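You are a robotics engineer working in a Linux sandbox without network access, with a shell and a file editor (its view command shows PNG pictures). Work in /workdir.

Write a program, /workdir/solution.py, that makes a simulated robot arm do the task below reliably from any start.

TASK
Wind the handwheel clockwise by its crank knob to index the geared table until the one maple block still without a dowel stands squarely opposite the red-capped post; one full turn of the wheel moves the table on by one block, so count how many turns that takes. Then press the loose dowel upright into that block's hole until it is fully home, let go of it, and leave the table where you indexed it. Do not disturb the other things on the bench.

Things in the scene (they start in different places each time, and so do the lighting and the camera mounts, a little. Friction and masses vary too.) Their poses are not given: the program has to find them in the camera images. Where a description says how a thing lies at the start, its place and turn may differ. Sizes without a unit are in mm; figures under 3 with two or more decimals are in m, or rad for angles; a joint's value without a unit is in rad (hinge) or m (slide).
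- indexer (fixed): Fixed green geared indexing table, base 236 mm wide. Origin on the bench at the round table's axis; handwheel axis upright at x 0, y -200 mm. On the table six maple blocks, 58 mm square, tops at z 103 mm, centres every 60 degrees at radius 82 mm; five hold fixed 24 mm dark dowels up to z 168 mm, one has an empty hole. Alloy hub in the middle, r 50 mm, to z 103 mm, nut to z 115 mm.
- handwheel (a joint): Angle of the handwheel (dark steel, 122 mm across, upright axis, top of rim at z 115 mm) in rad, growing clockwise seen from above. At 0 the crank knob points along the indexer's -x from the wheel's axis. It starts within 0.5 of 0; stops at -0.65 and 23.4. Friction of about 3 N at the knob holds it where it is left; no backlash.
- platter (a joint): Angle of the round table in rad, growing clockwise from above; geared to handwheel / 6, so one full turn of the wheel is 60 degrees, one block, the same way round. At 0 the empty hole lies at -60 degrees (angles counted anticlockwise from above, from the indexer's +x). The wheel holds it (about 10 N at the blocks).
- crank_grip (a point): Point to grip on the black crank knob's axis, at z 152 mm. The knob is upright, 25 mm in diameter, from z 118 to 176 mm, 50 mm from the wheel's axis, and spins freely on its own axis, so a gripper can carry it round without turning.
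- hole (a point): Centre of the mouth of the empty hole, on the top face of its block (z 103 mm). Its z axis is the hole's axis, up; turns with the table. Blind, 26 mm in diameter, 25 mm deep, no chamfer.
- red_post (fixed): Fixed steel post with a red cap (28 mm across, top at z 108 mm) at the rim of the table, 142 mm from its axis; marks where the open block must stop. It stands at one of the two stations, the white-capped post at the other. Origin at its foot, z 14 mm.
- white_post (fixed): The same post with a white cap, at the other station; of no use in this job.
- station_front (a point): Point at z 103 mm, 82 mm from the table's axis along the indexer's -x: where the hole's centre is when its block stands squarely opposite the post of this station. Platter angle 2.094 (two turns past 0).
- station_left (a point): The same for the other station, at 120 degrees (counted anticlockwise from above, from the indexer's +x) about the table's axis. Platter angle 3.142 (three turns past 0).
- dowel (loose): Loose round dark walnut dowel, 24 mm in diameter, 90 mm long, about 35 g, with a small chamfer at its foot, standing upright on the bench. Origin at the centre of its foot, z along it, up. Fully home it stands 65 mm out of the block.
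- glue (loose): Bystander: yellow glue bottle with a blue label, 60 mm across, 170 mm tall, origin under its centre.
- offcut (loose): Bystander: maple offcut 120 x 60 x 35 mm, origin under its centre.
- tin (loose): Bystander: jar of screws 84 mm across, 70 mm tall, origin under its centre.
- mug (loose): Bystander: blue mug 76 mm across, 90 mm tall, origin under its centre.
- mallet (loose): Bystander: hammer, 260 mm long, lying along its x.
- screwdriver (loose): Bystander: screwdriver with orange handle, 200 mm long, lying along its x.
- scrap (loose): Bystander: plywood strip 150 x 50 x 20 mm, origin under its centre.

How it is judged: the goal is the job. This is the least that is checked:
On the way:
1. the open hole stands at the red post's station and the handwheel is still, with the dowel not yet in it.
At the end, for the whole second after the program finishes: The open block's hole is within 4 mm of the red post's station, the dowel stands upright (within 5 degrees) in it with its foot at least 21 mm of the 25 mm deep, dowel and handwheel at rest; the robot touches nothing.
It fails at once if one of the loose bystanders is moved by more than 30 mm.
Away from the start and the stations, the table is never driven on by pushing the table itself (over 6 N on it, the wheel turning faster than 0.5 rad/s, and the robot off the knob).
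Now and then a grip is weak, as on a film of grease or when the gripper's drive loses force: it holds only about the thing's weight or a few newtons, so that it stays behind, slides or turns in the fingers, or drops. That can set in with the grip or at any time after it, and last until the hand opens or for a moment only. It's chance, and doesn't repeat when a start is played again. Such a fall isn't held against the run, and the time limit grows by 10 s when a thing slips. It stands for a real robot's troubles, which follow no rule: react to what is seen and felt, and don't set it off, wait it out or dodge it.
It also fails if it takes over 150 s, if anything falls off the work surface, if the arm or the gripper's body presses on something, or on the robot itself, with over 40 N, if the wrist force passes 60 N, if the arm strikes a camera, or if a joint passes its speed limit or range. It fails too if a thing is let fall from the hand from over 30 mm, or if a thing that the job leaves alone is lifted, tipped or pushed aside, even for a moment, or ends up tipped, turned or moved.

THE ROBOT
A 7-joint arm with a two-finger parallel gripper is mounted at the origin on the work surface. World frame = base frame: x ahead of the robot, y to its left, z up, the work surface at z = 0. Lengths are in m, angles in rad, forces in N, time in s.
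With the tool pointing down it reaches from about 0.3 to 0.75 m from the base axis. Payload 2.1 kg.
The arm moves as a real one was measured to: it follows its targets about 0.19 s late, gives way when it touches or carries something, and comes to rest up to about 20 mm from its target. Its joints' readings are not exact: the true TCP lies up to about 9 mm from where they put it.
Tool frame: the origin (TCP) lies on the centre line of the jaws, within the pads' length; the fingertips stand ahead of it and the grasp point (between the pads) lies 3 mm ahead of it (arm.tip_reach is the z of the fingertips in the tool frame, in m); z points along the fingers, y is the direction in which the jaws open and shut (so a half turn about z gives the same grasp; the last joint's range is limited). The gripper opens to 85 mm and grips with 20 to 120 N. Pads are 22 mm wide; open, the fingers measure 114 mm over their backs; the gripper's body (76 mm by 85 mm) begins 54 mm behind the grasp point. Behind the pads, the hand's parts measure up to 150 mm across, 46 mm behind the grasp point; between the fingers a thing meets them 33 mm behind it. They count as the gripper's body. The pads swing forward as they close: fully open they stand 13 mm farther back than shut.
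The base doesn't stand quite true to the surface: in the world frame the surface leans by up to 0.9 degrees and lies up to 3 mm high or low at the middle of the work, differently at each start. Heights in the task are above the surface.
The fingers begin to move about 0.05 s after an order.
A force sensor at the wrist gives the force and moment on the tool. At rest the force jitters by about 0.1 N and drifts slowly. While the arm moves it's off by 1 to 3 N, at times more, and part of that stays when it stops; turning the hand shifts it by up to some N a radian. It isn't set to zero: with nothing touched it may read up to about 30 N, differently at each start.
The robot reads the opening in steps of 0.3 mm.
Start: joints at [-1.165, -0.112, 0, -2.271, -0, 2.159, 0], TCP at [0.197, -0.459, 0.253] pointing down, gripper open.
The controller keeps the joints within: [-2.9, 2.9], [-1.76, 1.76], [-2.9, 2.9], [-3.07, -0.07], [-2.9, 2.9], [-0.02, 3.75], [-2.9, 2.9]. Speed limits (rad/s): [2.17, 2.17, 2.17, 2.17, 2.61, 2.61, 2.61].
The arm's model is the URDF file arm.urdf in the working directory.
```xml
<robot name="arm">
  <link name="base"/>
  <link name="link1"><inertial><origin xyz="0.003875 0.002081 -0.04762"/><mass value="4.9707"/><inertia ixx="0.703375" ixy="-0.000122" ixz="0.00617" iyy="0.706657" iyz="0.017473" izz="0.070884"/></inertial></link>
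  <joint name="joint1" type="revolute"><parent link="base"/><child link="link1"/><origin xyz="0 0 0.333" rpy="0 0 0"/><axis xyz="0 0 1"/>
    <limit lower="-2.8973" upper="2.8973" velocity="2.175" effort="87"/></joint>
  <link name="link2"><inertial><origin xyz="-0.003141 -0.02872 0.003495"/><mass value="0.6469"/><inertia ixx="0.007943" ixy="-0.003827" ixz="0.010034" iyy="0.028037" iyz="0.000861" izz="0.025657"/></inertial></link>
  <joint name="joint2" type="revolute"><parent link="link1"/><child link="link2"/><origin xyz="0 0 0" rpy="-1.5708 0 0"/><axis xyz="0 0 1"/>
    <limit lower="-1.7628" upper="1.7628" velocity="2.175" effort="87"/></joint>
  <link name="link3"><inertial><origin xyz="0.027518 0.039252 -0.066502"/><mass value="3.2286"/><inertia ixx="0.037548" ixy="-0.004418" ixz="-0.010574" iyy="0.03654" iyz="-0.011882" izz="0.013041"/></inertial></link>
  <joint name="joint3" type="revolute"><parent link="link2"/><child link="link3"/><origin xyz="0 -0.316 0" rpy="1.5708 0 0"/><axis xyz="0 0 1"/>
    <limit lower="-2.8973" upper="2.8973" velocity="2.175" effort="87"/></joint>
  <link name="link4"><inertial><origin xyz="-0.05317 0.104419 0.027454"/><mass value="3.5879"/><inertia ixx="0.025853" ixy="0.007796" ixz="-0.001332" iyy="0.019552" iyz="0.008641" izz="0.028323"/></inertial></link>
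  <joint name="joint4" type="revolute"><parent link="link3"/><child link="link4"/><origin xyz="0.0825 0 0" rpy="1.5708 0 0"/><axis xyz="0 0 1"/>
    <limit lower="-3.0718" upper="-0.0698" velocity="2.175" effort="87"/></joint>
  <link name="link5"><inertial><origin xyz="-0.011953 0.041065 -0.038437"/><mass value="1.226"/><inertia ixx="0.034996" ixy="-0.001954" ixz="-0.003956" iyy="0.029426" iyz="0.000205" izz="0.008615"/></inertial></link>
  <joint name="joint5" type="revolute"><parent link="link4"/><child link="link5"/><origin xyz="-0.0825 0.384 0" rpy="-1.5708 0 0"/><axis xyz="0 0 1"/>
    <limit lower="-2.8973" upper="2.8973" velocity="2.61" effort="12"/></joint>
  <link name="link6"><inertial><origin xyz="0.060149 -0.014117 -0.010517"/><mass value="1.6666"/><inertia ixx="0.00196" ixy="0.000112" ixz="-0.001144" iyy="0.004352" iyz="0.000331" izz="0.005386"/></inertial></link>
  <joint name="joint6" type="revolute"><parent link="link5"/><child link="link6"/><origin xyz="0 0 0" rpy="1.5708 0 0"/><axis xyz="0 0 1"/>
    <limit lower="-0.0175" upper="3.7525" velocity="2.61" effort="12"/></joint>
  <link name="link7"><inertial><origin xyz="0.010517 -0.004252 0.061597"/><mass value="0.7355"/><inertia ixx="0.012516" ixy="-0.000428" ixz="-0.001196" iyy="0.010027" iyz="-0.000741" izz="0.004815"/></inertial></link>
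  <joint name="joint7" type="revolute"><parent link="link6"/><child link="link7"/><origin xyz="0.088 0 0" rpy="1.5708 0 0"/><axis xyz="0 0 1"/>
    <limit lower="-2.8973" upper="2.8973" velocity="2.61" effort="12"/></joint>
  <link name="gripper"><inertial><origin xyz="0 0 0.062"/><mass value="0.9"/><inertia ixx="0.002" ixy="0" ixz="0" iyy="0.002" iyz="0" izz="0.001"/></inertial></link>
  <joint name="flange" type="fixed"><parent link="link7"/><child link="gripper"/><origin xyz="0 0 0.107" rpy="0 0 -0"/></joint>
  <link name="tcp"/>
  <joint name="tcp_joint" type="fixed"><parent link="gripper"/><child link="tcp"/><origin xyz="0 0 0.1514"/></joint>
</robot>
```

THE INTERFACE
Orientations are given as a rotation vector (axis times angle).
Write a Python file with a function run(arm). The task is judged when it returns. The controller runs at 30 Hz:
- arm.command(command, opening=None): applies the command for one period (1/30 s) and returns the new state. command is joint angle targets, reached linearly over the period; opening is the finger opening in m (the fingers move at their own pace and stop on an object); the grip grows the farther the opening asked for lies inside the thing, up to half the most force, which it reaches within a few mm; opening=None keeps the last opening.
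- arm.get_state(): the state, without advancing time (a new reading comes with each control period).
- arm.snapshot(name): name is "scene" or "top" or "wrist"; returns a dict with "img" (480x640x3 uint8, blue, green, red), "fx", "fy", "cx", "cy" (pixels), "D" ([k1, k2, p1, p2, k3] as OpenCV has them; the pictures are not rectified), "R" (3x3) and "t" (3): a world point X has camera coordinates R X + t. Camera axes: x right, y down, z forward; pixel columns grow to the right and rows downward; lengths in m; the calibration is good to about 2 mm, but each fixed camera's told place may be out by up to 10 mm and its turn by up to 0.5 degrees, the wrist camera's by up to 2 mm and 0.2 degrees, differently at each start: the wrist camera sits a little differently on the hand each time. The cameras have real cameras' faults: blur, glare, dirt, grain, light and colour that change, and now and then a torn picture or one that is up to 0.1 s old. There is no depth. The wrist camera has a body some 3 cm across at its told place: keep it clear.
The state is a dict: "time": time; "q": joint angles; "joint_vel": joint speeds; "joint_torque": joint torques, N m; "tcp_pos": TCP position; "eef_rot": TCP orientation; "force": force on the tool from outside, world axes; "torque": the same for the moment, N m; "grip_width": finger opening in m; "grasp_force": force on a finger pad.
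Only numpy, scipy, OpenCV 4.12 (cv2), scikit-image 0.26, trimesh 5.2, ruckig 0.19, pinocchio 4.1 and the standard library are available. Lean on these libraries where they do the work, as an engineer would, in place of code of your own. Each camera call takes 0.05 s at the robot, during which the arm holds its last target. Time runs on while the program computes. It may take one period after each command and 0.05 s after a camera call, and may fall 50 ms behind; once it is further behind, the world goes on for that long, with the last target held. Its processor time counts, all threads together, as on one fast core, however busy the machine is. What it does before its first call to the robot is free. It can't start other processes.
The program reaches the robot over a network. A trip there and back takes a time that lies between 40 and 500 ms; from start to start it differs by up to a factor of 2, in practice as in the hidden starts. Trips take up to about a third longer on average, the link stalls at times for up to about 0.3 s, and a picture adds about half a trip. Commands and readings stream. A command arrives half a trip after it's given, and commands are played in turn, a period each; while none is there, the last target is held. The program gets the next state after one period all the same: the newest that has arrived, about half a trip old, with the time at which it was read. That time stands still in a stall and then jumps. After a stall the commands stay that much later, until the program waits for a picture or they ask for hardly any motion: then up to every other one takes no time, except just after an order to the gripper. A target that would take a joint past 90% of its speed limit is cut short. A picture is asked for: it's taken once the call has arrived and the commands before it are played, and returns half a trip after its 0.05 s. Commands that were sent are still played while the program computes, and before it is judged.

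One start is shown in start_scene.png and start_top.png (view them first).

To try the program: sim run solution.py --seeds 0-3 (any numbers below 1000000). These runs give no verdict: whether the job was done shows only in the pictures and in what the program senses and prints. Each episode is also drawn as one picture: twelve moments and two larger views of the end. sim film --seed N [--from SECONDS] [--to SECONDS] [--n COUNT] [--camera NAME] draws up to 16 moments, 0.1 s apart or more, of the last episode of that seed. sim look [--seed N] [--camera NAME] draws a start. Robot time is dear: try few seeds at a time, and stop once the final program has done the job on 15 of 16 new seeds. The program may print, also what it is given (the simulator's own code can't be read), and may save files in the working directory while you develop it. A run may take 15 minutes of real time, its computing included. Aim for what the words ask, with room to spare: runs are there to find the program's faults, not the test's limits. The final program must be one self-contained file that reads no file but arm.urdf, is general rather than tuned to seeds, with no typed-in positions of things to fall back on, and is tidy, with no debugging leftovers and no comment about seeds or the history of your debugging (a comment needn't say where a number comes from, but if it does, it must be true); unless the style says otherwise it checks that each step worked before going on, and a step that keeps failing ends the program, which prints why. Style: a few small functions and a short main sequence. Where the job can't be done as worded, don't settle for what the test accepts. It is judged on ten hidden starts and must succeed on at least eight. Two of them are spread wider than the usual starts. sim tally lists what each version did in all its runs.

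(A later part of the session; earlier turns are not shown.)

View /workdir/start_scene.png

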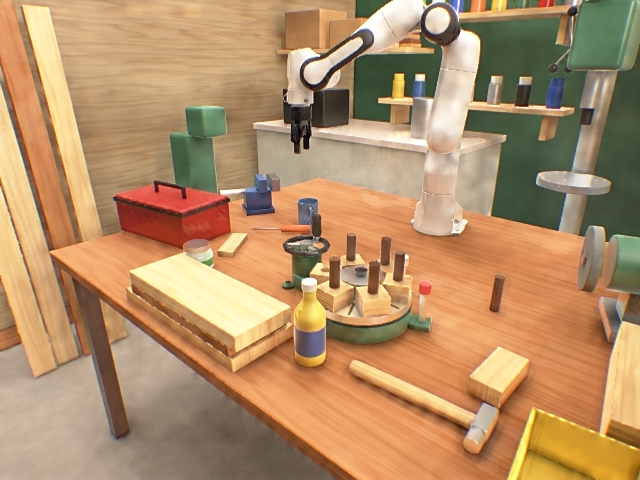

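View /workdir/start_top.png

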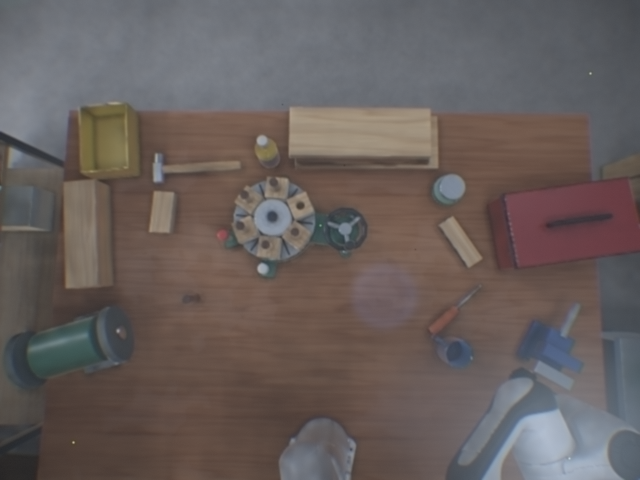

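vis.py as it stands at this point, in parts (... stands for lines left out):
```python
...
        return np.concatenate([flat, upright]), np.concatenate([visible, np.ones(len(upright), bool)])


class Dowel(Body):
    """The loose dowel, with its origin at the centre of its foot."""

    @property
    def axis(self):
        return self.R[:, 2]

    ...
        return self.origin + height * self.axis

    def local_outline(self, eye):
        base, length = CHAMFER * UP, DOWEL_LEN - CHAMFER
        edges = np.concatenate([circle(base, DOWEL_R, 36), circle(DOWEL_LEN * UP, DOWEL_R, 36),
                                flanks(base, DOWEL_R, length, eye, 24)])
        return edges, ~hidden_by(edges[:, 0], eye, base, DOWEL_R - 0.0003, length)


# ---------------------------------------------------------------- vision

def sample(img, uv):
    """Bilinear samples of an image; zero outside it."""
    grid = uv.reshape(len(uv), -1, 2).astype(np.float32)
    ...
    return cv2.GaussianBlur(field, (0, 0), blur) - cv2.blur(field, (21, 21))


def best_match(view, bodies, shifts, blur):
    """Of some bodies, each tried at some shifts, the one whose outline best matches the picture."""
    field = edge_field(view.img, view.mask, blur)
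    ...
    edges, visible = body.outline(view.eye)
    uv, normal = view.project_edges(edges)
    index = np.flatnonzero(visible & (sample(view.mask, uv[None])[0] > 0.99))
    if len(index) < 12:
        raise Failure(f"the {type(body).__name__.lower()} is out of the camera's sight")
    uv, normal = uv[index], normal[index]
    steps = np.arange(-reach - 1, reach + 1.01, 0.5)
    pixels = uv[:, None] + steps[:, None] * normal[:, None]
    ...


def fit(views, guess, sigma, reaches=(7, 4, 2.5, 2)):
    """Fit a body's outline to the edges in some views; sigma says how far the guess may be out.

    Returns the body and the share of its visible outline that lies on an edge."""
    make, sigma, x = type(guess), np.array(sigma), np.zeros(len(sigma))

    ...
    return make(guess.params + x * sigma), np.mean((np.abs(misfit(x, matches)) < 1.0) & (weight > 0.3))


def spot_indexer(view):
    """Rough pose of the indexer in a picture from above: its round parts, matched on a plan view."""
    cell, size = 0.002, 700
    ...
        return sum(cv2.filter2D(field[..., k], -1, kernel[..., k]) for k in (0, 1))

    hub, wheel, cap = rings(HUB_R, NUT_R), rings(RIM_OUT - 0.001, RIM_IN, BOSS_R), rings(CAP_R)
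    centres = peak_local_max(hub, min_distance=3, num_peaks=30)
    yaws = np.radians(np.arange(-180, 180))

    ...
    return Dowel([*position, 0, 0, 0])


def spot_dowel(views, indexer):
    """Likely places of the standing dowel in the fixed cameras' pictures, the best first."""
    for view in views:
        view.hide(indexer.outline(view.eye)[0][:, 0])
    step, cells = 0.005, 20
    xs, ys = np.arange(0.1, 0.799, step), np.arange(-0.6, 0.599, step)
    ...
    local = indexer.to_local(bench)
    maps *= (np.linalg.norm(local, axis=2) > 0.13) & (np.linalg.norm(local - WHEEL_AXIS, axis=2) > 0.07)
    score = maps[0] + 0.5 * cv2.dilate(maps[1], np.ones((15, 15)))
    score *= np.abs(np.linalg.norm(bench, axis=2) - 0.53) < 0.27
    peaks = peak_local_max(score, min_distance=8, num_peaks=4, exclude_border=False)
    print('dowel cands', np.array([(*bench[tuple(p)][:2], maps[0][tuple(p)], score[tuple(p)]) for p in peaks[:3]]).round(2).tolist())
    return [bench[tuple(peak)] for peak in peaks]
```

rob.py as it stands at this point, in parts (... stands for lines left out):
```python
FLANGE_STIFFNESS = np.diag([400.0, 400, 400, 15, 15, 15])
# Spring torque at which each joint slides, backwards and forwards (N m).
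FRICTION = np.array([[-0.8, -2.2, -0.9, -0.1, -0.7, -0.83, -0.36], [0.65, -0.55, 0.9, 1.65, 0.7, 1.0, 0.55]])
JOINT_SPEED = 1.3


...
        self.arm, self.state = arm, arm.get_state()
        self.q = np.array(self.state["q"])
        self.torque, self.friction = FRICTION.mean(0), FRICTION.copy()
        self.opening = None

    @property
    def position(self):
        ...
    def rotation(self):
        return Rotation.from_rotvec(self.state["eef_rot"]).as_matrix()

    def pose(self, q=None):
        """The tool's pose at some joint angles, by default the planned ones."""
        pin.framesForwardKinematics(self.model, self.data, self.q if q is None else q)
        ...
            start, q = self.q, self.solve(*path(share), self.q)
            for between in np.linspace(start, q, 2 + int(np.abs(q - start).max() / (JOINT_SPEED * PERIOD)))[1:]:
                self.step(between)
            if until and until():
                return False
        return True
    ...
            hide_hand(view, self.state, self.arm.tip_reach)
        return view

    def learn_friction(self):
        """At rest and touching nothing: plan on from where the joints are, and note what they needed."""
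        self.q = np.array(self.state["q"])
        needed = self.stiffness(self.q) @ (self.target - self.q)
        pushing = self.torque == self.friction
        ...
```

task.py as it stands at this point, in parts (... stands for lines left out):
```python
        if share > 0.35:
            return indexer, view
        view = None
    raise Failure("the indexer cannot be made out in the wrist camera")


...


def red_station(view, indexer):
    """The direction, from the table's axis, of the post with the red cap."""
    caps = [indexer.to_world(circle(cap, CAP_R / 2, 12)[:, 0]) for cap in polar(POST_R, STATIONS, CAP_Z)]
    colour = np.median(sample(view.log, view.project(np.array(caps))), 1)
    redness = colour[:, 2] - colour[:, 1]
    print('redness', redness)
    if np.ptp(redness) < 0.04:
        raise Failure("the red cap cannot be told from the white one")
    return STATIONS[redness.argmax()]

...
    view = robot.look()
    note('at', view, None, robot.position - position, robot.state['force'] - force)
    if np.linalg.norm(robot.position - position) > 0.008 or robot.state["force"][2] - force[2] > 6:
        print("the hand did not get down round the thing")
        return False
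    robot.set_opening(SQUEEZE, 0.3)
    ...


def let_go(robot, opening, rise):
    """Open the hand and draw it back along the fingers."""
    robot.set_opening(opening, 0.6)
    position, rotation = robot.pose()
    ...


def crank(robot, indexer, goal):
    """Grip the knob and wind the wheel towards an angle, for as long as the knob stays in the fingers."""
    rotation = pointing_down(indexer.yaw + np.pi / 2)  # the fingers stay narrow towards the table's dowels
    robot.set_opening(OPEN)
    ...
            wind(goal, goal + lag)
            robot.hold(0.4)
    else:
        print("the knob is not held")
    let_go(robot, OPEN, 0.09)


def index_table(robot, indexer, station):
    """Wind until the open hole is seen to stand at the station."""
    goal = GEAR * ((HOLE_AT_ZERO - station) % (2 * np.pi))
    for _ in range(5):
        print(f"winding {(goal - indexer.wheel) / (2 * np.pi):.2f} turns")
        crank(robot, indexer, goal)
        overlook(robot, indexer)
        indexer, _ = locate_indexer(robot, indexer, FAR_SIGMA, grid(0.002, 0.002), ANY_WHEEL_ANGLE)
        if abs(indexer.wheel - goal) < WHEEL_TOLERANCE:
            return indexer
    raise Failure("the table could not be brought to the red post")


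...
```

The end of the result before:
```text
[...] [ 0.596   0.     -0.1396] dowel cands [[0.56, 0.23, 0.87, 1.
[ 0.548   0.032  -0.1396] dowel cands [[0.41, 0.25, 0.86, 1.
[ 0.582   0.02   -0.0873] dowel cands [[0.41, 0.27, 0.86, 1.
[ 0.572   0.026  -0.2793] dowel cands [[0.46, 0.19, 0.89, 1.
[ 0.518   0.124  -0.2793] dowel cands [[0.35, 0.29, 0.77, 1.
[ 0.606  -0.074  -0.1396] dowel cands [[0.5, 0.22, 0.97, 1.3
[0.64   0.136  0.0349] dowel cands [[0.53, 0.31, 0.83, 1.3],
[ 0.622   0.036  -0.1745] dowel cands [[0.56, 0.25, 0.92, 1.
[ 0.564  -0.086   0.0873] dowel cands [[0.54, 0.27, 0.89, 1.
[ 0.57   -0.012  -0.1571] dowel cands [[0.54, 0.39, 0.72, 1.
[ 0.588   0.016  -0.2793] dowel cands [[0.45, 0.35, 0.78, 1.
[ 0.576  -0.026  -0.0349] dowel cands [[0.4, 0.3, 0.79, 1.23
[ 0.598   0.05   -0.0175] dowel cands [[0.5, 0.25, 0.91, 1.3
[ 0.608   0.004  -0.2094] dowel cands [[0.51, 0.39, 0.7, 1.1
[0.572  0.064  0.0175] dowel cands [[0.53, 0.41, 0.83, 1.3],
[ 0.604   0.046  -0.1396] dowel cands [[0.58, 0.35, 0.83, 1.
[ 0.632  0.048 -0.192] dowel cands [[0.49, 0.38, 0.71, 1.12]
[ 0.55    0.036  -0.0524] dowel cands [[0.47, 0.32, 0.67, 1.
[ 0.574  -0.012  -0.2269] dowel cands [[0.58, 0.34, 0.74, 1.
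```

```bash
cd /workdir; python - <<'E'
s=open('vis.py').read()
a=s.index('def best_match'); b=s.index('def grid')
s=s[:a]+'''def match_scores(view, bodies, shifts, blur):
    """How well each body's outline, at each shift, lies on edges: 0.3 to 0.5 if it is there, 0.1 by chance."""
    field = edge_field(view.img, view.mask, blur)
    scores = []
    for body in bodies:
        edges, visible = body.outline(view.eye)
        uv, normal = view.project_edges(edges)
        visible = visible & (sample(view.mask, uv[None])[0] > 0.99)
        if visible.sum() < 12:
            scores.append(np.zeros(len(shifts)))
            continue
        found = sample(field, view.project(edges[visible, 0] + shifts[:, None]))
        scores.append(np.sum(found * double_angle(normal[visible]), 2).mean(1))
    return np.array(scores)


'''+s[b:]
s=s.replace('''    """Fit a body's outline to the edges in some views; sigma says how far the guess may be out.

    Returns the body and the share of its visible outline that lies on an edge."""''','''    """Fit a body's outline to a picture's edges; sigma says how far each parameter of the guess may be out."""''')
a=s.index('def fit('); b=s.index('def spot_indexer')
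s=s[:a]+'''def refine(view, guess, sigma):
    """Fit a body's outline to a picture's edges; sigma says how far each parameter of the guess may be out."""
    x = np.zeros(len(sigma))

    def body(x):
        return type(guess)(guess.params + x * sigma)

    for reach in (6, 4, 2.5, 2):
        index, uv, normal, weight = find_edges(view, body(x), reach)

        def misfit(x):
            return np.sum((view.project(body(x).outline(view.eye)[0][index, 0]) - uv) * normal, 1)

        start = misfit(x)
        slope = np.stack([(misfit(x + 1e-3 * e) - start) / 1e-3 for e in np.eye(len(x))], 1)

        def cost(step):
            scaled = (start + slope @ step) / (0.25 * reach)
            return np.r_[weight * np.sign(scaled) * np.sqrt(np.log1p(scaled ** 2)), x + step]

        x = x + least_squares(cost, np.zeros(len(x)), max_nfev=15).x
    return body(x)


def locate(view, bodies, shifts, sigma):
    """Search some bodies at some shifts and refine the best. Returns it and its score."""
    scores = match_scores(view, bodies, shifts, 1.6)
    i, j = np.unravel_index(scores.argmax(), scores.shape)
    if scores[i, j] <= 0:
        return bodies[i], 0.0
    params = bodies[i].params.copy()
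    params[:3] += shifts[j]
    body = refine(view, type(bodies[i])(params), np.array(sigma))
    score = match_scores(view, [body], np.zeros((1, 3)), 0.7).item()
    note('locate', view, body, score)  #DBG
    return body, score


'''+s[b:]
s=s.replace('''    if len(index) < 12:
        raise Failure(f"the {type(body).__name__.lower()} is out of the camera's sight")
''','''    if not len(index):
        raise Failure(f"the {type(body).__name__.lower()} is out of the camera's sight")
''')
s=s.replace('''class Dowel(Body):
    """The loose dowel, with its origin at the centre of its foot."""
''','''class Dowel(Body):
    """The loose dowel, with its origin at the centre of its foot."""

    shown_from = CHAMFER
''')
s=s.replace("base, length = CHAMFER * UP, DOWEL_LEN - CHAMFER","base, length = self.shown_from * UP, DOWEL_LEN - self.shown_from")
s=s.replace('''

# ---------------------------------------------------------------- vision''','''

class SeatedDowel(Dowel):
    """The dowel with its foot hidden in the hole."""

    shown_from = HOLE_DEPTH


# ---------------------------------------------------------------- vision''')
s=s.replace("for p in peaks[:3]]).round(2).tolist())","for p in peaks[:3]]).round(2).tolist())  #DBG")
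s=s.replace("num_peaks=4","num_peaks=3")
s=s.replace("score *= np.abs(np.linalg.norm(bench, axis=2) - 0.53) < 0.27","score *= np.abs(np.linalg.norm(bench, axis=2) - 0.53) < 0.25")
open('vis.py','w').write(s)

s=open('rob.py').read()
s=s.replace('''        self.opening = None
''','''        self.target, self.opening = self.q, None
        self.free_force = self.state["force"]
''')
s=s.replace('''    def pose(self''','''    @property
    def load(self):
        """The force on the tool, compared with the last time it was free."""
        return self.state["force"] - self.free_force

    def pose(self''')
s=s.replace('''            if until and until():''','''            if np.linalg.norm(self.load) > MOST_LOAD:
                self.step(np.array(self.state["q"]))
                raise Failure("the hand has run into something")
            if until and until():''')
s=s.replace("JOINT_SPEED = 1.3","JOINT_SPEED, MOST_LOAD = 1.3, 28.0")
s=s.replace('''    def learn_friction(self):
        """At rest and touching nothing: plan on from where the joints are, and note what they needed."""
        self.q = np.array(self.state["q"])''','''    def tare(self):
        """At rest and touching nothing: plan on from where the joints are, and note force and friction."""
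        self.q, self.free_force = np.array(self.state["q"]), self.state["force"]''')
open('rob.py','w').write(s)
E
cat > task.py <<'E'


# ---------------------------------------------------------------- gripping

OPEN, SQUEEZE, FIRM_GRIP = 0.060, 0.016, 40.0


def grip(robot, position, diameter):
    """Bring the open hand along its fingers to a position and close it. True if it holds the thing firmly."""
    robot.tare()
    robot.move(position - 0.055 * robot.pose()[1][:, 2], speed=0.15)
    robot.move(position, speed=0.1)
    view = robot.look()
    note('at', view, None, robot.position - position, robot.load)  #DBG
    if np.linalg.norm(robot.position - position) > 0.008 or robot.load[2] > 6:
        print("the hand did not get down round the thing")
        return False
    for _ in range(2):
        robot.set_opening(SQUEEZE, 0.3)
        view = robot.look()
        note('grip', view, None, robot.position - position, robot.state['grip_width'], robot.state['grasp_force'])  #DBG
        if robot.holds(diameter) and robot.state["grasp_force"] > FIRM_GRIP:
            return True
        print("the grip is empty or weak")
        robot.set_opening(OPEN, 0.7)
    return False


def let_go(robot, opening, rise):
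    """Open the hand and draw it back along the fingers."""
    robot.set_opening(opening, 0.6)
    position, rotation = robot.pose()
    robot.move(position - rise * rotation[:, 2], speed=0.15)


# ---------------------------------------------------------------- indexing the table

FAR_SIGMA = (0.005, 0.005, 0.005, 0.03, 0.01, 0.01, 0.2)
NEAR_SIGMA = (0.003, 0.003, 0.003, 0.01, 0.005, 0.005, 0.05)
WHEEL_TOLERANCE = 0.09  # 1.2 mm at the hole
CRANK_SPEED = 1.5


def see_indexer(robot, guesses, shifts, sigma, view=None):
    """The indexer and the wrist picture it was found in; a poor picture is taken again."""
    for _ in range(3):
        view = view or robot.look()
        indexer, score = locate(view, guesses, shifts, sigma)
        if score > 0.18:
            return indexer, view
        view = None
    raise Failure("the indexer cannot be made out in the wrist camera")


def survey(robot, guess, wheels, yaws, shifts):
    """Look down on the table, both posts and the wheel, trying some wheel angles, turns and shifts."""
    robot.move(guess.to_world(np.array([-0.06, -0.07, 0.38])), pointing_down(guess.yaw))
    guesses = [Indexer([*guess.origin, guess.yaw + yaw, *guess.params[4:6], wheel])
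               for yaw in yaws for wheel in wheels]
    return see_indexer(robot, guesses, shifts, FAR_SIGMA)


def red_station(view, indexer):
    """The direction, from the table's axis, of the post with the red cap."""
    caps = [indexer.to_world(circle(cap, CAP_R / 2, 12)[:, 0]) for cap in polar(POST_R, STATIONS, CAP_Z)]
    colour = np.median(sample(view.log, view.project(np.array(caps))), 1)
    redness = colour[:, 2] - colour[:, 1]
    print('redness', redness)  #DBG
    if np.ptp(redness) < 0.04:
        raise Failure("the red cap cannot be told from the white one")
    return STATIONS[redness.argmax()]


def crank(robot, indexer, goal):
    """Grip the knob and wind the wheel towards an angle, for as long as the knob stays in the fingers."""
    rotation = pointing_down(indexer.yaw + np.pi / 2)  # the fingers show the table's dowels their narrow side
    robot.set_opening(OPEN)
    robot.move(indexer.knob(indexer.wheel) + 0.09 * UP + 0.015 * rotation[:, 0], rotation)
    indexer, _ = see_indexer(robot, [indexer], grid(0.012, 0.001), NEAR_SIGMA)

    def wind(start, end):
        return robot.follow(lambda s: (indexer.knob(start + s * (end - start)), rotation),
                            max(abs(end - start) / CRANK_SPEED, 0.1), 0.8, lambda: not robot.holds(2 * KNOB_R))

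    if grip(robot, indexer.knob(indexer.wheel), 2 * KNOB_R) and wind(indexer.wheel, goal):
        view = robot.look()
        lag = wrap(goal - np.pi + bearing(indexer.to_local(robot.position) - WHEEL_AXIS))
        note('wound', view, None, lag, robot.load)  #DBG
        wind(goal, goal + lag)
        robot.hold(0.4)
    else:
        print("the knob is not held")
    let_go(robot, OPEN, 0.09)


def index_table(robot, indexer, station):
    """Wind until the open hole is seen to stand at the station."""
    goal = GEAR * ((HOLE_AT_ZERO - station) % (2 * np.pi))
    for _ in range(5):
        print(f"winding {(goal - indexer.wheel) / (2 * np.pi):.2f} turns")
        crank(robot, indexer, goal)
        indexer, _ = survey(robot, indexer, np.arange(-0.65, 23.4, 0.125), [0], grid(0.002, 0.002))
        if abs(indexer.wheel - goal) < WHEEL_TOLERANCE:
            return indexer
    raise Failure("the table could not be brought to the red post")


# ---------------------------------------------------------------- fitting the dowel

GRIP_HEIGHT = 0.068  # of the TCP above the dowel's foot
CARRY_Z = 0.145  # of the foot: clear of the posts and blocks even if the dowel slides down
STANDING_SIGMA = (0.004, 0.004, 0.004, 1e-6, 0.01, 0.01)


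def find_standing(robot, indexer, place):
    """The dowel standing near a place, with the hand left above it, or None."""
    away_from_table = np.clip(bearing(indexer.origin - place), -2.0, 2.0)  # for the wrist camera's sake
    robot.move(place + 0.28 * UP, pointing_down(away_from_table))
    for _ in range(2):
        dowel, score = locate(robot.look(), [standing(place)], grid(0.055, 0.0015), STANDING_SIGMA)
        if score > 0.19:
            robot.move(dowel.at(0.145))
            dowel, score = locate(robot.look(), [dowel], grid(0.01, 0.001), STANDING_SIGMA)
            if score > 0.22:
                return dowel
            robot.move(place + 0.28 * UP)
    return None


def held_dowel(robot, view):
    """The dowel in the fingers, however it has slid or turned, or None. Masks it in the view."""
    hide_hand(view, robot.state, robot.arm.tip_reach, fingers=(-1,))
    yaw = bearing(robot.rotation[:, 0])
    guesses = [Dowel([*(robot.position + reach * robot.rotation @ [-np.sin(turn), 0, np.cos(turn)]), yaw, 0, turn])
               for reach in GRIP_HEIGHT + np.arange(-0.01, 0.036, 0.002) for turn in np.arange(-0.2, 0.21, 0.05)]
    dowel, score = locate(view, guesses, grid(0.005, 0.001), (0.003, 0.003, 0.003, 1e-6, 0.01, 0.03))
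    print('   held', (dowel.origin - robot.position) @ robot.rotation, dowel.axis @ robot.rotation)  #DBG
    hide_hand(view, robot.state, robot.arm.tip_reach)
    view.hide(dowel.outline(view.eye)[0][:, 0])
    return dowel if score > 0.12 else None


def move_held(robot, position, rotation=None, speed=0.25):
    """Move with the dowel in the hand, stopping if it goes. False then."""
    return robot.move(position, rotation, speed, until=lambda: not robot.holds(2 * DOWEL_R))


def carry(robot, indexer, station):
    """Lift the dowel and bring it to the red post, round the table's other dowels. False if it is lost."""
    rotation = pointing_down(indexer.yaw + station - np.pi / 2)  # the jaws open along the table's radius
    height = indexer.origin[2] + CARRY_Z + GRIP_HEIGHT
    return (move_held(robot, np.r_[robot.pose()[0][:2], height])
            and move_held(robot, np.r_[indexer.to_world(polar(0.17, station))[:2], height], rotation))


def press_in(robot, indexer, dowel):
    """Line the held dowel up with the hole and press it down. True once it is felt to be home."""
    hole, foot = indexer.hole(), (dowel.origin - robot.position) @ robot.rotation
    lean = np.cross(dowel.axis, UP)
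    rotation = pin.exp3(lean * (np.linalg.norm(lean) > 0.04)) @ robot.rotation

    def lower(height, speed):
        """Send the foot to a height above the hole's mouth. Returns where it gets to."""
        move_held(robot, hole + height * UP - rotation @ foot, rotation, speed)
        view = robot.look()
        note('lower', view, None, height, robot.position + robot.rotation @ foot - hole, robot.load, robot.state['grasp_force'])  #DBG
        return robot.position + robot.rotation @ foot - hole

    robot.tare()
    for height in (0.012, 0.007, 0.005):
        miss = np.linalg.norm(lower(height, 0.08)[:2])
        robot.tare()
        if miss < 0.0008:
            break
    # The arm is soft: a target 12 to 14 mm beyond a contact presses with about 8 N.
    return lower(-0.014, 0.03)[2] < -0.007 and lower(-HOLE_DEPTH - 0.012, 0.03)[2] < -0.019


def insert(robot, indexer):
    """Try until the dowel is home or has left the fingers. Returns the indexer as last seen."""
    rotation = robot.pose()[1]
    for _ in range(4):
        aside = 0.014 * rotation[:, 0]  # so that the camera sees the whole hole
        if not move_held(robot, indexer.hole() + aside + (CARRY_Z - BLOCK_Z + GRIP_HEIGHT) * UP, rotation):
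            return indexer
        view = robot.look()
        dowel = held_dowel(robot, view)
        if dowel is None or not robot.holds(2 * DOWEL_R):
            continue
        indexer, _ = see_indexer(robot, [indexer], grid(0.015, 0.001), NEAR_SIGMA, view)
        if press_in(robot, indexer, dowel) or not robot.holds(2 * DOWEL_R):
            return indexer
        print("the dowel did not go home")
        move_held(robot, np.r_[robot.pose()[0][:2], robot.position[2] + 0.03], speed=0.05)
    raise Failure("the dowel would not go into the hole")


def seated(robot, indexer, station):
    """Whether the dowel is seen to stand in the hole, fully home."""
    robot.move(indexer.hole() + 0.125 * UP, pointing_down(indexer.yaw + station - np.pi / 2))
    for _ in range(2):
        indexer, view = see_indexer(robot, [indexer], grid(0.012, 0.001), NEAR_SIGMA)
        guesses = [SeatedDowel([*(indexer.hole() - depth * UP), *indexer.params[3:6]])
                   for depth in np.arange(0, HOLE_DEPTH + 0.001, 0.0025)]
        dowel, score = locate(view, guesses, grid(0.001, 0.001), (0.0005, 0.0005, 0.004, 1e-6, 0.01, 0.01))
        depth = indexer.hole()[2] - dowel.origin[2]
        print('   seated', depth, 'table off', 1000 * np.linalg.norm(indexer.hole() - indexer.to_world(polar(PITCH_R, station, BLOCK_Z))))  #DBG
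        if score > 0.2 and depth > 0.02:
            return True
    return False


def fit_dowel(robot, indexer, station, places):
    """Pick the dowel up and seat it, starting over if it slips."""
    for _ in range(4):
        dowel = next(filter(None, (find_standing(robot, indexer, place) for place in places)), None)
        if dowel is None:
            raise Failure("no standing dowel is to be seen")
        places = [dowel.origin]
        if grip(robot, dowel.at(GRIP_HEIGHT), 2 * DOWEL_R) and carry(robot, indexer, station):
            indexer = insert(robot, indexer)
            let_go(robot, 0.045, 0.08)
            if seated(robot, indexer, station):
                return
        else:
            let_go(robot, OPEN, 0.08)
        print("the dowel has slipped")
    raise Failure("the dowel keeps slipping")


def run(arm):
    robot = Robot(arm)
    try:
        top, scene = View(arm.snapshot("top")), View(arm.snapshot("scene"))
        indexer = spot_indexer(top)
        places = spot_dowel(scene, top, indexer)
        indexer, view = survey(robot, indexer, np.arange(-0.5, 0.51, 0.125), [-0.03, 0, 0.03], grid(0.03, 0.0025))
        station = red_station(view, indexer)
        indexer = index_table(robot, indexer, station)
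        fit_dowel(robot, indexer, station, places)
        print("done: the dowel is home, opposite the red post")
    except Failure as failure:
        print(f"stopped: {failure}")
E
python - <<'E'
s=open('/workdir/vis.py').read()
s=s.replace('''def spot_dowel(views, indexer):''','''def spot_dowel(scene, top, indexer):''').replace('''    for view in views:
        view.hide(indexer''','''    views = scene, top
    for view in views:
        view.hide(indexer''')
open('/workdir/vis.py','w').write(s)
E
cat > build.sh <<'E'
cat vis.py rob.py task.py wrap.py $1 > t.py
E
sh build.sh; sim run t.py --seeds 3-10 > o1.txt; cat o1.txt
```

```text
seed 3: ran (64.38 s, 2.96 s of it while the program computed)
  peaks (forces smoothed over 0.04 s; joint_speed as a share of its limit): {'wrist_N': 11.7, 'joint_speed': 0.48}
  printed:
    dowel cands [[0.62, 0.29, 0.92, 1.35], [0.11, 0.57, 0.85, 0.96], [0.17, 0.57, 0.65, 0.95]]
    6.0 locate #2 [ 0.5958  0.0406  0.0025 -0.2769 -0.0031 -0.0312  0.469 ] 0.4671
    redness [ 0.7671 -0.0033]
    winding 1.93 turns
    9.9 locate #3 [ 0.5958  0.0442  0.0025 -0.2731 -0.0061 -0.028   0.4599] 0.3816
    13.4 at #4  [ 0.0009  0.0006 -0.001 ] [-0.1315 -0.0313 -0.1146]
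    14.9 grip #5  [-0.0005  0.0014 -0.0007] 0.0238 62.4377
    25.3 wound #6  0.1353 [-4.7375 -2.1349  0.6975]
    31.7 locate #7 [ 0.5957  0.0403  0.0028 -0.278  -0.0049 -0.0308 12.6053] 0.4867
    36.5 locate #8 [ 0.6027  0.2752  0.0019 -0.     -0.0141 -0.0065] 0.3234
    39.2 locate #9 [ 0.6023  0.2765  0.0033 -0.     -0.0163 -0.0086] 0.3554
    42.5 at #10  [ 0.0004  0.0002 -0.0026] [-0.1193 -0.1101  0.0021]
    44.1 grip #11  [ 0.0006  0.0002 -0.0025] 0.0226 58.5771
    50.8 locate #12 [ 0.5216  0.0809  0.1294  1.2914 -0.0017 -0.0599] 0.3087
       held [0.0044 0.0034 0.0825] [-0.0593 -0.008  -0.9982]
    50.8 locate #12 [ 0.5978  0.0459  0.0033 -0.2663 -0.0053 -0.0277 12.6634] 0.3437
    53.5 lower #13  0.012 [-0.0006  0.0005  0.0118] [0.0327 0.0544 0.0753] 58.6493
    56.3 lower #14  -0.014 [ 0.0012  0.0008 -0.0137] [-0.0652 -0.0077  0.243 ] 58.6499
    59.0 lower #15  -0.037 [ 0.002   0.0042 -0.0377] [ 0.482   1.1686 -0.0962] 58.7167
    62.4 locate #16 [ 0.5979  0.0468  0.0029 -0.2662  0.0051 -0.0248 12.6682] 0.3695
    62.4 locate #16 [ 0.516   0.069   0.0799 -0.2662  0.0023 -0.0227] 0.5042
       seated 0.023885599944824323 table off 1.3915341976963447
    done: the dowel is home, opposite the red post
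    d/r_99176.pkl
seed 4: ran (71.16 s, 3.2 s of it while the program computed)
  peaks (forces smoothed over 0.04 s; joint_speed as a share of its limit): {'wrist_N': 19.74, 'joint_speed': 0.48}
  printed:
    dowel cands [[0.35, 0.38, 0.71, 1.16], [0.11, 0.52, 0.81, 0.86], [0.77, 0.15, 0.51, 0.79]]
    5.4 locate #2 [ 0.583  -0.0096  0.0053 -0.1685 -0.016  -0.0096  0.4036] 0.465
    redness [ 0.7128 -0.0024]
    winding 1.94 turns
    9.2 locate #3 [ 0.5827 -0.0066  0.0044 -0.1645 -0.0197 -0.0075  0.3896] 0.3919
    12.3 at #4  [ 0.0011  0.0001 -0.0011] [ 0.1591  0.015  -0.1371]
    13.8 grip #5  [-0.0008  0.0006 -0.0006] 0.0238 62.9666
    23.8 wound #6  0.1474 [-3.5362 -2.7732  1.296 ]
    29.9 locate #7 [ 0.5829 -0.0102  0.005  -0.1694 -0.0195 -0.0095 12.6114] 0.452
    33.8 locate #8 [ 0.3755  0.3767  0.0066  0.      0.0024 -0.0041] 0.3625
    36.2 locate #9 [ 0.3742  0.3773  0.0074 -0.     -0.0001 -0.0028] 0.4165
    39.1 at #10  [-0.0005 -0.     -0.0016] [-0.0137 -0.1497 -0.0377]
    40.5 grip #11  [-0.0003  0.0002 -0.0014] 0.0226 58.6447
    48.3 locate #12 [ 0.5058  0.0247  0.1364  1.4009  0.0029 -0.0523] 0.279
       held [0.0043 0.0024 0.0794] [-0.0513 -0.0041 -0.9987]
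    48.3 locate #12 [ 0.5846 -0.0047  0.0058 -0.1674 -0.0212 -0.001  12.6061] 0.3972
    50.6 lower #13  0.012 [ 0.0002 -0.0002  0.0119] [ 0.1572 -0.031   0.1447] 58.6598
    53.1 lower #14  -0.014 [ 0.0006  0.0001 -0.0119] [-1.0262  0.3672  3.5695] 59.1205
    55.4 lower #15  -0.037 [ 0.0016  0.0005 -0.0124] [-6.6936  2.1511 18.9785] 60.7172
    the dowel did not go home
    58.8 locate #16 [0.5098 0.0265 0.1488 1.4013 0.0086 0.0074] 0.3152
       held [0.0005 0.0022 0.0699] [ 0.009   0.0073 -0.9999]
    58.8 locate #16 [ 0.5844 -0.0048  0.0057 -0.1676 -0.0233  0.002  12.6036] 0.3985
    61.1 lower #17  0.012 [ 0.0004 -0.0003  0.0118] [-0.0695  0.1918  0.2366] 58.6875
    63.6 lower #18  -0.014 [ 0.0001 -0.0004 -0.0137] [-0.0599 -0.0799 -0.0321] 58.6888
    66.1 lower #19  -0.037 [ 0.0004 -0.0001 -0.0269] [-2.7228  0.1094  7.5703] 59.4099
    69.4 locate #20 [ 0.5839 -0.0044  0.0057 -0.1585 -0.0172  0.0066 12.6505] 0.3521
    69.4 locate #20 [ 0.504   0.0099  0.0839 -0.1585 -0.0144 -0.0003] 0.351
       seated 0.025352643480845802 table off 1.1494732986290512
    done: the dowel is home, opposite the red post
    d/r_15873.pkl
seed 5: ran (66.12 s, 3.09 s of it while the program computed)
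  peaks (forces smoothed over 0.04 s; joint_speed as a share of its limit): {'wrist_N': 10.25, 'joint_speed': 0.48}
  printed:
    dowel cands [[0.45, 0.34, 0.74, 1.21], [0.57, -0.37, 0.69, 0.98], [0.48, -0.48, 0.62, 0.93]]
    5.3 locate #2 [ 0.5908 -0.0594  0.0001  0.0106  0.0033 -0.0155 -0.4946] 0.4904
    redness [0.0116 0.7717]
    winding 3.08 turns
    9.2 locate #3 [ 0.5906 -0.0589 -0.0011  0.0163 -0.0059 -0.0128 -0.5003] 0.3117
    12.3 at #4  [-0.0005  0.0005 -0.0027] [-0.0466 -0.1112  0.093 ]
    13.8 grip #5  [-0.0014 -0.0002 -0.0024] 0.0238 62.4582
    28.5 wound #6  0.1324 [-1.4845 -3.4159  0.6851]
    34.5 locate #7 [ 0.5903 -0.0595  0.0012  0.0124  0.0049 -0.014  18.8401] 0.4776
    38.5 locate #8 [ 0.4457  0.3443 -0.0018  0.      0.0036  0.0024] 0.3235
    40.9 locate #9 [ 0.4445  0.3472  0.0046 -0.      0.0134 -0.0007] 0.4304
    43.8 at #10  [-0.0001 -0.0003 -0.0019] [-0.1817  0.2051 -0.1646]
    45.2 grip #11  [ 0.0002 -0.0002 -0.0017] 0.0226 58.639
    51.7 locate #12 [0.5583 0.013  0.1474 0.5346 0.0001 0.0337] 0.3462
       held [-0.0024  0.0019  0.0667] [ 0.0325 -0.002  -0.9995]
    51.7 locate #12 [ 0.5925 -0.0554  0.0001  0.0156  0.0131 -0.0143 18.8449] 0.3732
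    54.4 lower #13  0.012 [ 0.0021 -0.0005  0.0116] [ 0.0803 -0.0985  0.3788] 58.6765
    56.1 lower #14  0.007 [0.0002 0.0001 0.0077] [-0.0078 -0.0755 -0.3   ] 58.6743
    58.5 lower #15  -0.014 [ 0.0001  0.0001 -0.0143] [-0.0718  0.0512 -0.0438] 58.6753
    60.9 lower #16  -0.037 [ 0.0005  0.0001 -0.0255] [-3.2484  0.3265  8.5792] 59.3266
    64.3 locate #17 [ 0.5928 -0.0553 -0.0001  0.0236  0.0162 -0.0161 18.8903] 0.3656
    64.3 locate #17 [0.5477 0.0127 0.0791 0.0236 0.0026 0.0091] 0.5436
       seated 0.02426073942052351 table off 0.5561769856375984
    done: the dowel is home, opposite the red post
    d/r_00528.pkl
seed 6: ran (97.49 s, 4.54 s of it while the program computed)
  peaks (forces smoothed over 0.04 s; joint_speed as a share of its limit): {'wrist_N': 16.39, 'joint_speed': 0.49}
  printed:
    dowel cands [[0.46, 0.44, 0.73, 1.12], [0.37, -0.6, 0.72, 1.01], [0.4, 0.58, 0.52, 0.84]]
    5.7 locate #2 [ 0.5809  0.091   0.0077 -0.1308 -0.0074 -0.004   0.4754] 0.3927
    redness [0.7141 0.0013]
    winding 1.92 turns
    9.6 locate #3 [ 0.5797  0.0939  0.0077 -0.1278 -0.0122 -0.0023  0.4744] 0.3934
    12.8 at #4  [ 0.0009  0.0009 -0.001 ] [-0.2131  0.1327  0.095 ]
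    14.2 grip #5  [-0.0003  0.0015 -0.0007] 0.0238 62.3466
    24.3 wound #6  0.1074 [-3.1232 -2.4566  0.87  ]
    30.3 locate #7 [ 0.5804  0.0913  0.0073 -0.1308 -0.0042  0.0011 12.5589] 0.4119
    34.1 locate #8 [ 0.476   0.4381 -0.0069  0.      0.0007 -0.0064] 0.3177
    36.4 locate #9 [ 0.4734  0.4418  0.0034  0.      0.0128 -0.0033] 0.2665
    39.3 at #10  [-0.0001  0.0004 -0.0029] [-0.187  -0.0108  0.0988]
    40.8 grip #11  [ 0.0002  0.0008 -0.0025] 0.0226 58.6442
    47.8 locate #12 [ 0.5033  0.1182  0.1469  1.4387 -0.0026 -0.059 ] 0.2584
       held [0.003  0.0028 0.072 ] [-0.0587 -0.0092 -0.9982]
    47.8 locate #12 [ 0.5816  0.0968  0.008  -0.1212 -0.0028  0.0002 12.6366] 0.2984
    50.2 lower #13  0.012 [0.0007 0.0001 0.0119] [-0.0128  0.0735 -0.0853] 58.6557
    52.8 lower #14  -0.014 [ 0.0004  0.0005 -0.0135] [0.0457 0.0547 0.1553] 58.6562
    55.2 lower #15  -0.037 [ 0.0021  0.0011 -0.0148] [-5.0821  0.9217 16.0032] 60.2759
    the dowel did not go home
    58.6 locate #16 [ 0.5061  0.1252  0.1495  1.4396  0.0046 -0.0348] 0.2799
       held [0.0031 0.003  0.0733] [-0.0328  0.0045 -0.9995]
    58.6 locate #16 [ 0.5816  0.0974  0.0078 -0.1208  0.0027  0.0022 12.6402] 0.3367
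    61.1 lower #17  0.012 [0.0003 0.0002 0.0117] [ 0.0933 -0.0991 -0.0909] 58.6891
    63.6 lower #18  -0.014 [ 0.0003  0.0002 -0.0135] [-0.0033 -0.125   0.1947] 58.6891
    66.2 lower #19  -0.037 [ 0.0074  0.0017 -0.0148] [-1.6529 -0.5072 12.3582] 59.6021
    the dowel did not go home
    69.6 locate #20 [ 0.5058  0.1272  0.1407  1.4408 -0.0053 -0.0581] 0.2661
       held [0.005  0.0036 0.0792] [-0.0582 -0.0054 -0.9983]
    69.6 locate #20 [ 0.5814  0.0972  0.008  -0.1212  0.0027  0.0034 12.6552] 0.3028
    72.0 lower #21  0.012 [0.0001 0.0006 0.0118] [0.1413 0.0828 0.4543] 58.6859
    74.5 lower #22  -0.014 [ 0.0003  0.0002 -0.0137] [-0.1613  0.1981 -0.1252] 58.6859
    76.9 lower #23  -0.037 [ 0.0032  0.0007 -0.0217] [-2.2751  0.4828  9.1215] 59.3302
    80.3 locate #24 [ 0.5816  0.0981  0.0069 -0.1171  0.0067  0.0026 12.6363] 0.3921
    80.3 locate #24 [ 0.4996  0.1069  0.0874 -0.1171  0.015  -0.012 ] 0.1894
       seated 0.022629305197783195 table off 0.9553091641522398
    81.8 locate #25 [ 0.5817  0.0982  0.0068 -0.1175  0.0071  0.0019 12.63  ] 0.3952
    81.8 locate #25 [ 0.4996  0.1071  0.0863 -0.1175  0.0115 -0.0107] 0.181
       seated 0.02370876238087971 table off 0.8693951259833416
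    the dowel has slipped
    87.4 locate #26 [0.4765 0.3843 0.005  0.     0.0092 0.0134] 0.1953
    89.8 locate #27 [0.4752 0.3879 0.0054 0.     0.0157 0.0455] 0.1425
    92.1 locate #28 [0.4765 0.3842 0.0053 0.     0.0044 0.015 ] 0.1966
    94.5 locate #29 [ 0.4752  0.3872  0.0041 -0.      0.0149  0.0392] 0.1383
    stopped: no standing dowel is to be seen
    d/r_92954.pkl
seed 7: ran (58.38 s, 2.92 s of it while the program computed)
  peaks (forces smoothed over 0.04 s; joint_speed as a share of its limit): {'wrist_N': 12.8, 'joint_speed': 0.49}
  printed:
    dowel cands [[0.59, 0.26, 0.9, 1.37], [0.77, 0.1, 0.45, 0.84], [0.36, -0.58, 0.57, 0.83]]
    5.4 locate #2 [ 0.5754  0.0318  0.0054 -0.2396  0.0088 -0.0185  0.3921] 0.4725
    redness [ 0.7082 -0.0344]
    winding 1.94 turns
    9.0 locate #3 [ 0.5746  0.0352  0.0061 -0.2384  0.0024 -0.0115  0.3986] 0.4245
    12.1 at #4  [ 0.0008  0.0005 -0.0009] [ 0.0755 -0.2393  0.1201]
    13.5 grip #5  [-0.0015  0.0016 -0.0004] 0.0238 62.6381
    23.5 wound #6  0.1237 [-4.7324 -2.4578  1.2091]
    29.4 locate #7 [ 0.5742  0.0311  0.0058 -0.2416  0.0035 -0.0112 12.5809] 0.4641
    33.7 locate #8 [ 0.5986  0.2452  0.0079  0.     -0.0091 -0.0273] 0.3871
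    36.0 locate #9 [ 0.5964  0.2448  0.007  -0.     -0.0207 -0.0178] 0.3717
    38.9 at #10  [ 0.0002  0.0001 -0.0029] [ 0.1317 -0.0026  0.1652]
    40.2 grip #11  [ 0.0007  0.0003 -0.0024] 0.0226 58.5958
    46.4 locate #12 [ 0.5012  0.0661  0.1341  1.3279 -0.0074 -0.042 ] 0.2931
       held [0.0026 0.005  0.0825] [-0.0404 -0.0142 -0.9991]
    46.4 locate #12 [ 0.5762  0.0369  0.0063 -0.2429  0.0014 -0.0066 12.5656] 0.3724
    48.5 lower #13  0.012 [0.0006 0.0005 0.0122] [ 0.2378  0.1663 -0.0549] 58.6223
    51.0 lower #14  -0.014 [ 0.0003  0.0001 -0.0136] [ 0.0064 -0.2145  0.3219] 58.6232
    53.4 lower #15  -0.037 [ 0.0027  0.0007 -0.021 ] [-2.8147  0.7788 10.3056] 59.6765
    56.6 locate #16 [ 0.5764  0.0383  0.0048 -0.231   0.0079 -0.0044 12.6123] 0.4215
    56.6 locate #16 [ 0.495   0.0553  0.0856 -0.231   0.0017 -0.007 ] 0.2151
       seated 0.021893722918122693 table off 0.6279695974261222
    done: the dowel is home, opposite the red post
    d/r_19539.pkl
seed 8: ran (63.66 s, 2.92 s of it while the program computed)
  peaks (forces smoothed over 0.04 s; joint_speed as a share of its limit): {'wrist_N': 12.47, 'joint_speed': 0.5}
  printed:
    dowel cands [[0.59, 0.44, 0.83, 1.31], [0.11, 0.56, 0.83, 0.94], [0.37, -0.59, 0.61, 0.92]]
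    5.5 locate #2 [ 0.6069 -0.0032  0.0033  0.0532 -0.0082 -0.008  -0.303 ] 0.4546
    redness [0.722  0.0015]
    winding 2.05 turns
    9.1 locate #3 [ 0.6061  0.0006  0.0023  0.057  -0.0142 -0.0066 -0.2989] 0.3892
    12.2 at #4  [-0.0005  0.0006 -0.0004] [-0.2011 -0.3002 -0.0111]
    13.5 grip #5  [-0.0024 -0.0001  0.0001] 0.0238 63.6651
    23.9 wound #6  0.1409 [-2.1946 -3.8923  1.9071]
    30.0 locate #7 [ 0.6066 -0.0039  0.0038  0.052  -0.0139 -0.0055 12.5482] 0.4505
    34.3 locate #8 [ 0.5709  0.4383  0.0055  0.      0.0003 -0.0116] 0.5681
    36.5 locate #9 [ 0.5697  0.4392  0.005   0.      0.0022 -0.0131] 0.573
    39.4 at #10  [-0.0002  0.0015 -0.0036] [ 0.0008 -0.2366  0.1645]
    40.7 grip #11  [-0.      0.0017 -0.0034] 0.0226 58.6172
    48.7 locate #12 [0.5249 0.0076 0.1483 1.6221 0.0225 0.0146] 0.3776
       held [0.0016 0.0023 0.0669] [ 0.0151  0.0146 -0.9998]
    48.7 locate #12 [ 0.6078  0.0029  0.004   0.0531 -0.0131 -0.0031 12.5507] 0.3749
    51.0 lower #13  0.012 [0.0005 0.0009 0.011 ] [0.0718 0.0165 0.152 ] 58.6347
    52.6 lower #14  0.007 [0.0007 0.0004 0.0073] [ 0.0519  0.0251 -0.1082] 58.6352
    54.1 lower #15  0.005 [0.     0.0001 0.0053] [-0.1533  0.0412  0.0396] 58.6346
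    56.3 lower #16  -0.014 [ 0.      0.0001 -0.0146] [-0.01   -0.0462 -0.0198] 58.6344
    58.7 lower #17  -0.037 [ 0.0003  0.0001 -0.0269] [-3.0419  0.9067  8.1957] 59.5588
    61.9 locate #18 [ 0.6076  0.0033  0.0036  0.0621 -0.0084 -0.0019 12.5926] 0.3812
    61.9 locate #18 [ 0.5259 -0.0022  0.0802  0.0621 -0.03    0.0028] 0.6141
       seated 0.026222288463365995 table off 0.35789724519848554
    done: the dowel is home, opposite the red post
    d/r_97515.pkl
seed 9: ran (61.48 s, 3.06 s of it while the program computed)
  peaks (forces smoothed over 0.04 s; joint_speed as a share of its limit): {'wrist_N': 11.7, 'joint_speed': 0.48}
  printed:
    dowel cands [[0.46, 0.46, 0.86, 1.31], [0.35, -0.6, 0.78, 1.0], [0.74, 0.07, 0.51, 0.79]]
    5.5 locate #2 [ 0.5739  0.0067  0.0032  0.0504 -0.0146 -0.0013  0.3417] 0.4719
    redness [0.6874 0.0024]
    winding 1.95 turns
    9.2 locate #3 [ 0.5732  0.0088  0.0025  0.0528 -0.016  -0.0014  0.3351] 0.4001
    12.4 at #4  [ 0.0011 -0.0001 -0.0019] [-0.1956 -0.088  -0.1806]
    13.8 grip #5  [-0.0011 -0.0003 -0.0015] 0.0238 62.4649
    23.9 wound #6  0.1448 [-2.0709 -3.3146  0.7724]
    29.9 locate #7 [ 0.574   0.0058  0.0029  0.0484 -0.0217 -0.0013 12.6032] 0.4568
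    34.2 locate #8 [ 0.4473  0.4569  0.0075 -0.      0.0017 -0.0053] 0.3708
    36.4 locate #9 [ 0.4461  0.4569  0.0052 -0.      0.0022 -0.0053] 0.42
    39.4 at #10  [ 0.0002  0.0001 -0.0029] [0.2087 0.0613 0.0901]
    40.7 grip #11  [ 0.0005  0.0003 -0.0025] 0.0226 58.65
    49.1 locate #12 [0.4906 0.0194 0.1455 1.6185 0.0061 0.0085] 0.3374
       held [0.0006 0.001  0.0688] [ 0.0108 -0.0015 -0.9999]
    49.1 locate #12 [ 0.575   0.0098  0.0041  0.0519 -0.0306  0.0033 12.6035] 0.3566
    51.5 lower #13  0.012 [0.     0.0008 0.0112] [ 0.216  -0.0321 -0.1063] 58.6637
    53.9 lower #14  -0.014 [ 0.0002  0.0006 -0.0137] [-0.243   0.0056 -0.1544] 58.6831
    56.4 lower #15  -0.037 [ 0.0003  0.0006 -0.0266] [-3.9443  0.2129  9.1759] 59.6805
    59.7 locate #16 [ 0.5747  0.0111  0.0025  0.0563 -0.0194  0.0055 12.6142] 0.341
    59.7 locate #16 [ 0.4932  0.0079  0.0795  0.0563 -0.015   0.0048] 0.4243
       seated 0.026454169911754866 table off 0.6536641929400533
    done: the dowel is home, opposite the red post
    d/r_62644.pkl
seed 10: ran (68.08 s, 2.89 s of it while the program computed)
  peaks (forces smoothed over 0.04 s; joint_speed as a share of its limit): {'wrist_N': 14.62, 'joint_speed': 0.49}
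  printed:
    dowel cands [[0.58, 0.34, 0.74, 1.21], [0.36, -0.59, 0.78, 1.08], [0.52, 0.12, 0.49, 0.8]]
    5.9 locate #2 [ 0.5844 -0.0281  0.0036 -0.2314 -0.0059 -0.0029  0.265 ] 0.4451
    redness [0.     0.6849]
    winding 2.96 turns
    9.9 locate #3 [ 0.5848 -0.0231  0.0033 -0.2299 -0.0162 -0.0015  0.249 ] 0.4051
    13.3 at #4  [ 0.0011  0.0002 -0.0014] [ 0.2725 -0.0717  0.1768]
    15.1 grip #5  [-0.0027  0.0012 -0.0008] 0.0238 62.3416
    29.6 wound #6  0.1416 [-4.0391 -2.8584  1.237 ]
    35.9 locate #7 [ 0.5841 -0.028   0.0044 -0.2313 -0.0019 -0.0024 18.8939] 0.4627
    40.0 locate #8 [ 0.5843  0.3208  0.0051 -0.      0.0028 -0.0075] 0.4086
    42.6 locate #9 [ 0.5839  0.321   0.0055 -0.     -0.003  -0.0154] 0.3499
    45.7 at #10  [ 0.0005 -0.0001 -0.0018] [-0.1198  0.3021  0.2191]
    47.3 grip #11  [ 0.0008  0.0001 -0.0015] 0.0226 58.6772
    52.9 locate #12 [ 0.5756  0.0477  0.143   0.2911  0.0015 -0.0018] 0.3187
       held [0.0004 0.0049 0.0742] [-0.0022 -0.0008 -1.    ]
    52.9 locate #12 [ 0.5874 -0.0232  0.0033 -0.2204  0.0055 -0.0037 18.9499] 0.3934
    55.5 lower #13  0.012 [0.0028 0.0006 0.0115] [ 0.233  -0.3192 -0.0116] 58.6728
    57.4 lower #14  0.007 [0.0001 0.0003 0.0077] [-0.0415  0.2826 -0.0326] 58.6705
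    60.1 lower #15  -0.014 [ 0.0013  0.0004 -0.0138] [ 0.464  -0.3094  0.1503] 58.9057
    62.7 lower #16  -0.037 [ 0.0016  0.0005 -0.0329] [-0.6137 -0.1359  3.3534] 59.3089
    66.3 locate #17 [ 0.5876 -0.023   0.0034 -0.2203  0.0073 -0.0036 18.9467] 0.3451
    66.3 locate #17 [ 0.5625  0.0553  0.0822 -0.2203 -0.0009  0.0071] 0.4151
       seated 0.024565275276791393 table off 1.327306067231899
    done: the dowel is home, opposite the red post
    d/r_94173.pkl
seed 3 drawn, picture: /workdir/pics/film_41_3.png
seed 4 drawn, picture: /workdir/pics/film_41_4.png
seed 5 drawn, picture: /workdir/pics/film_41_5.png
seed 6 drawn, picture: /workdir/pics/film_41_6.png
seed 7 drawn, picture: /workdir/pics/film_41_7.png
seed 8 drawn, picture: /workdir/pics/film_41_8.png
seed 9 drawn, picture: /workdir/pics/film_41_9.png
seed 10 drawn, picture: /workdir/pics/film_41_10.png
8 run
```

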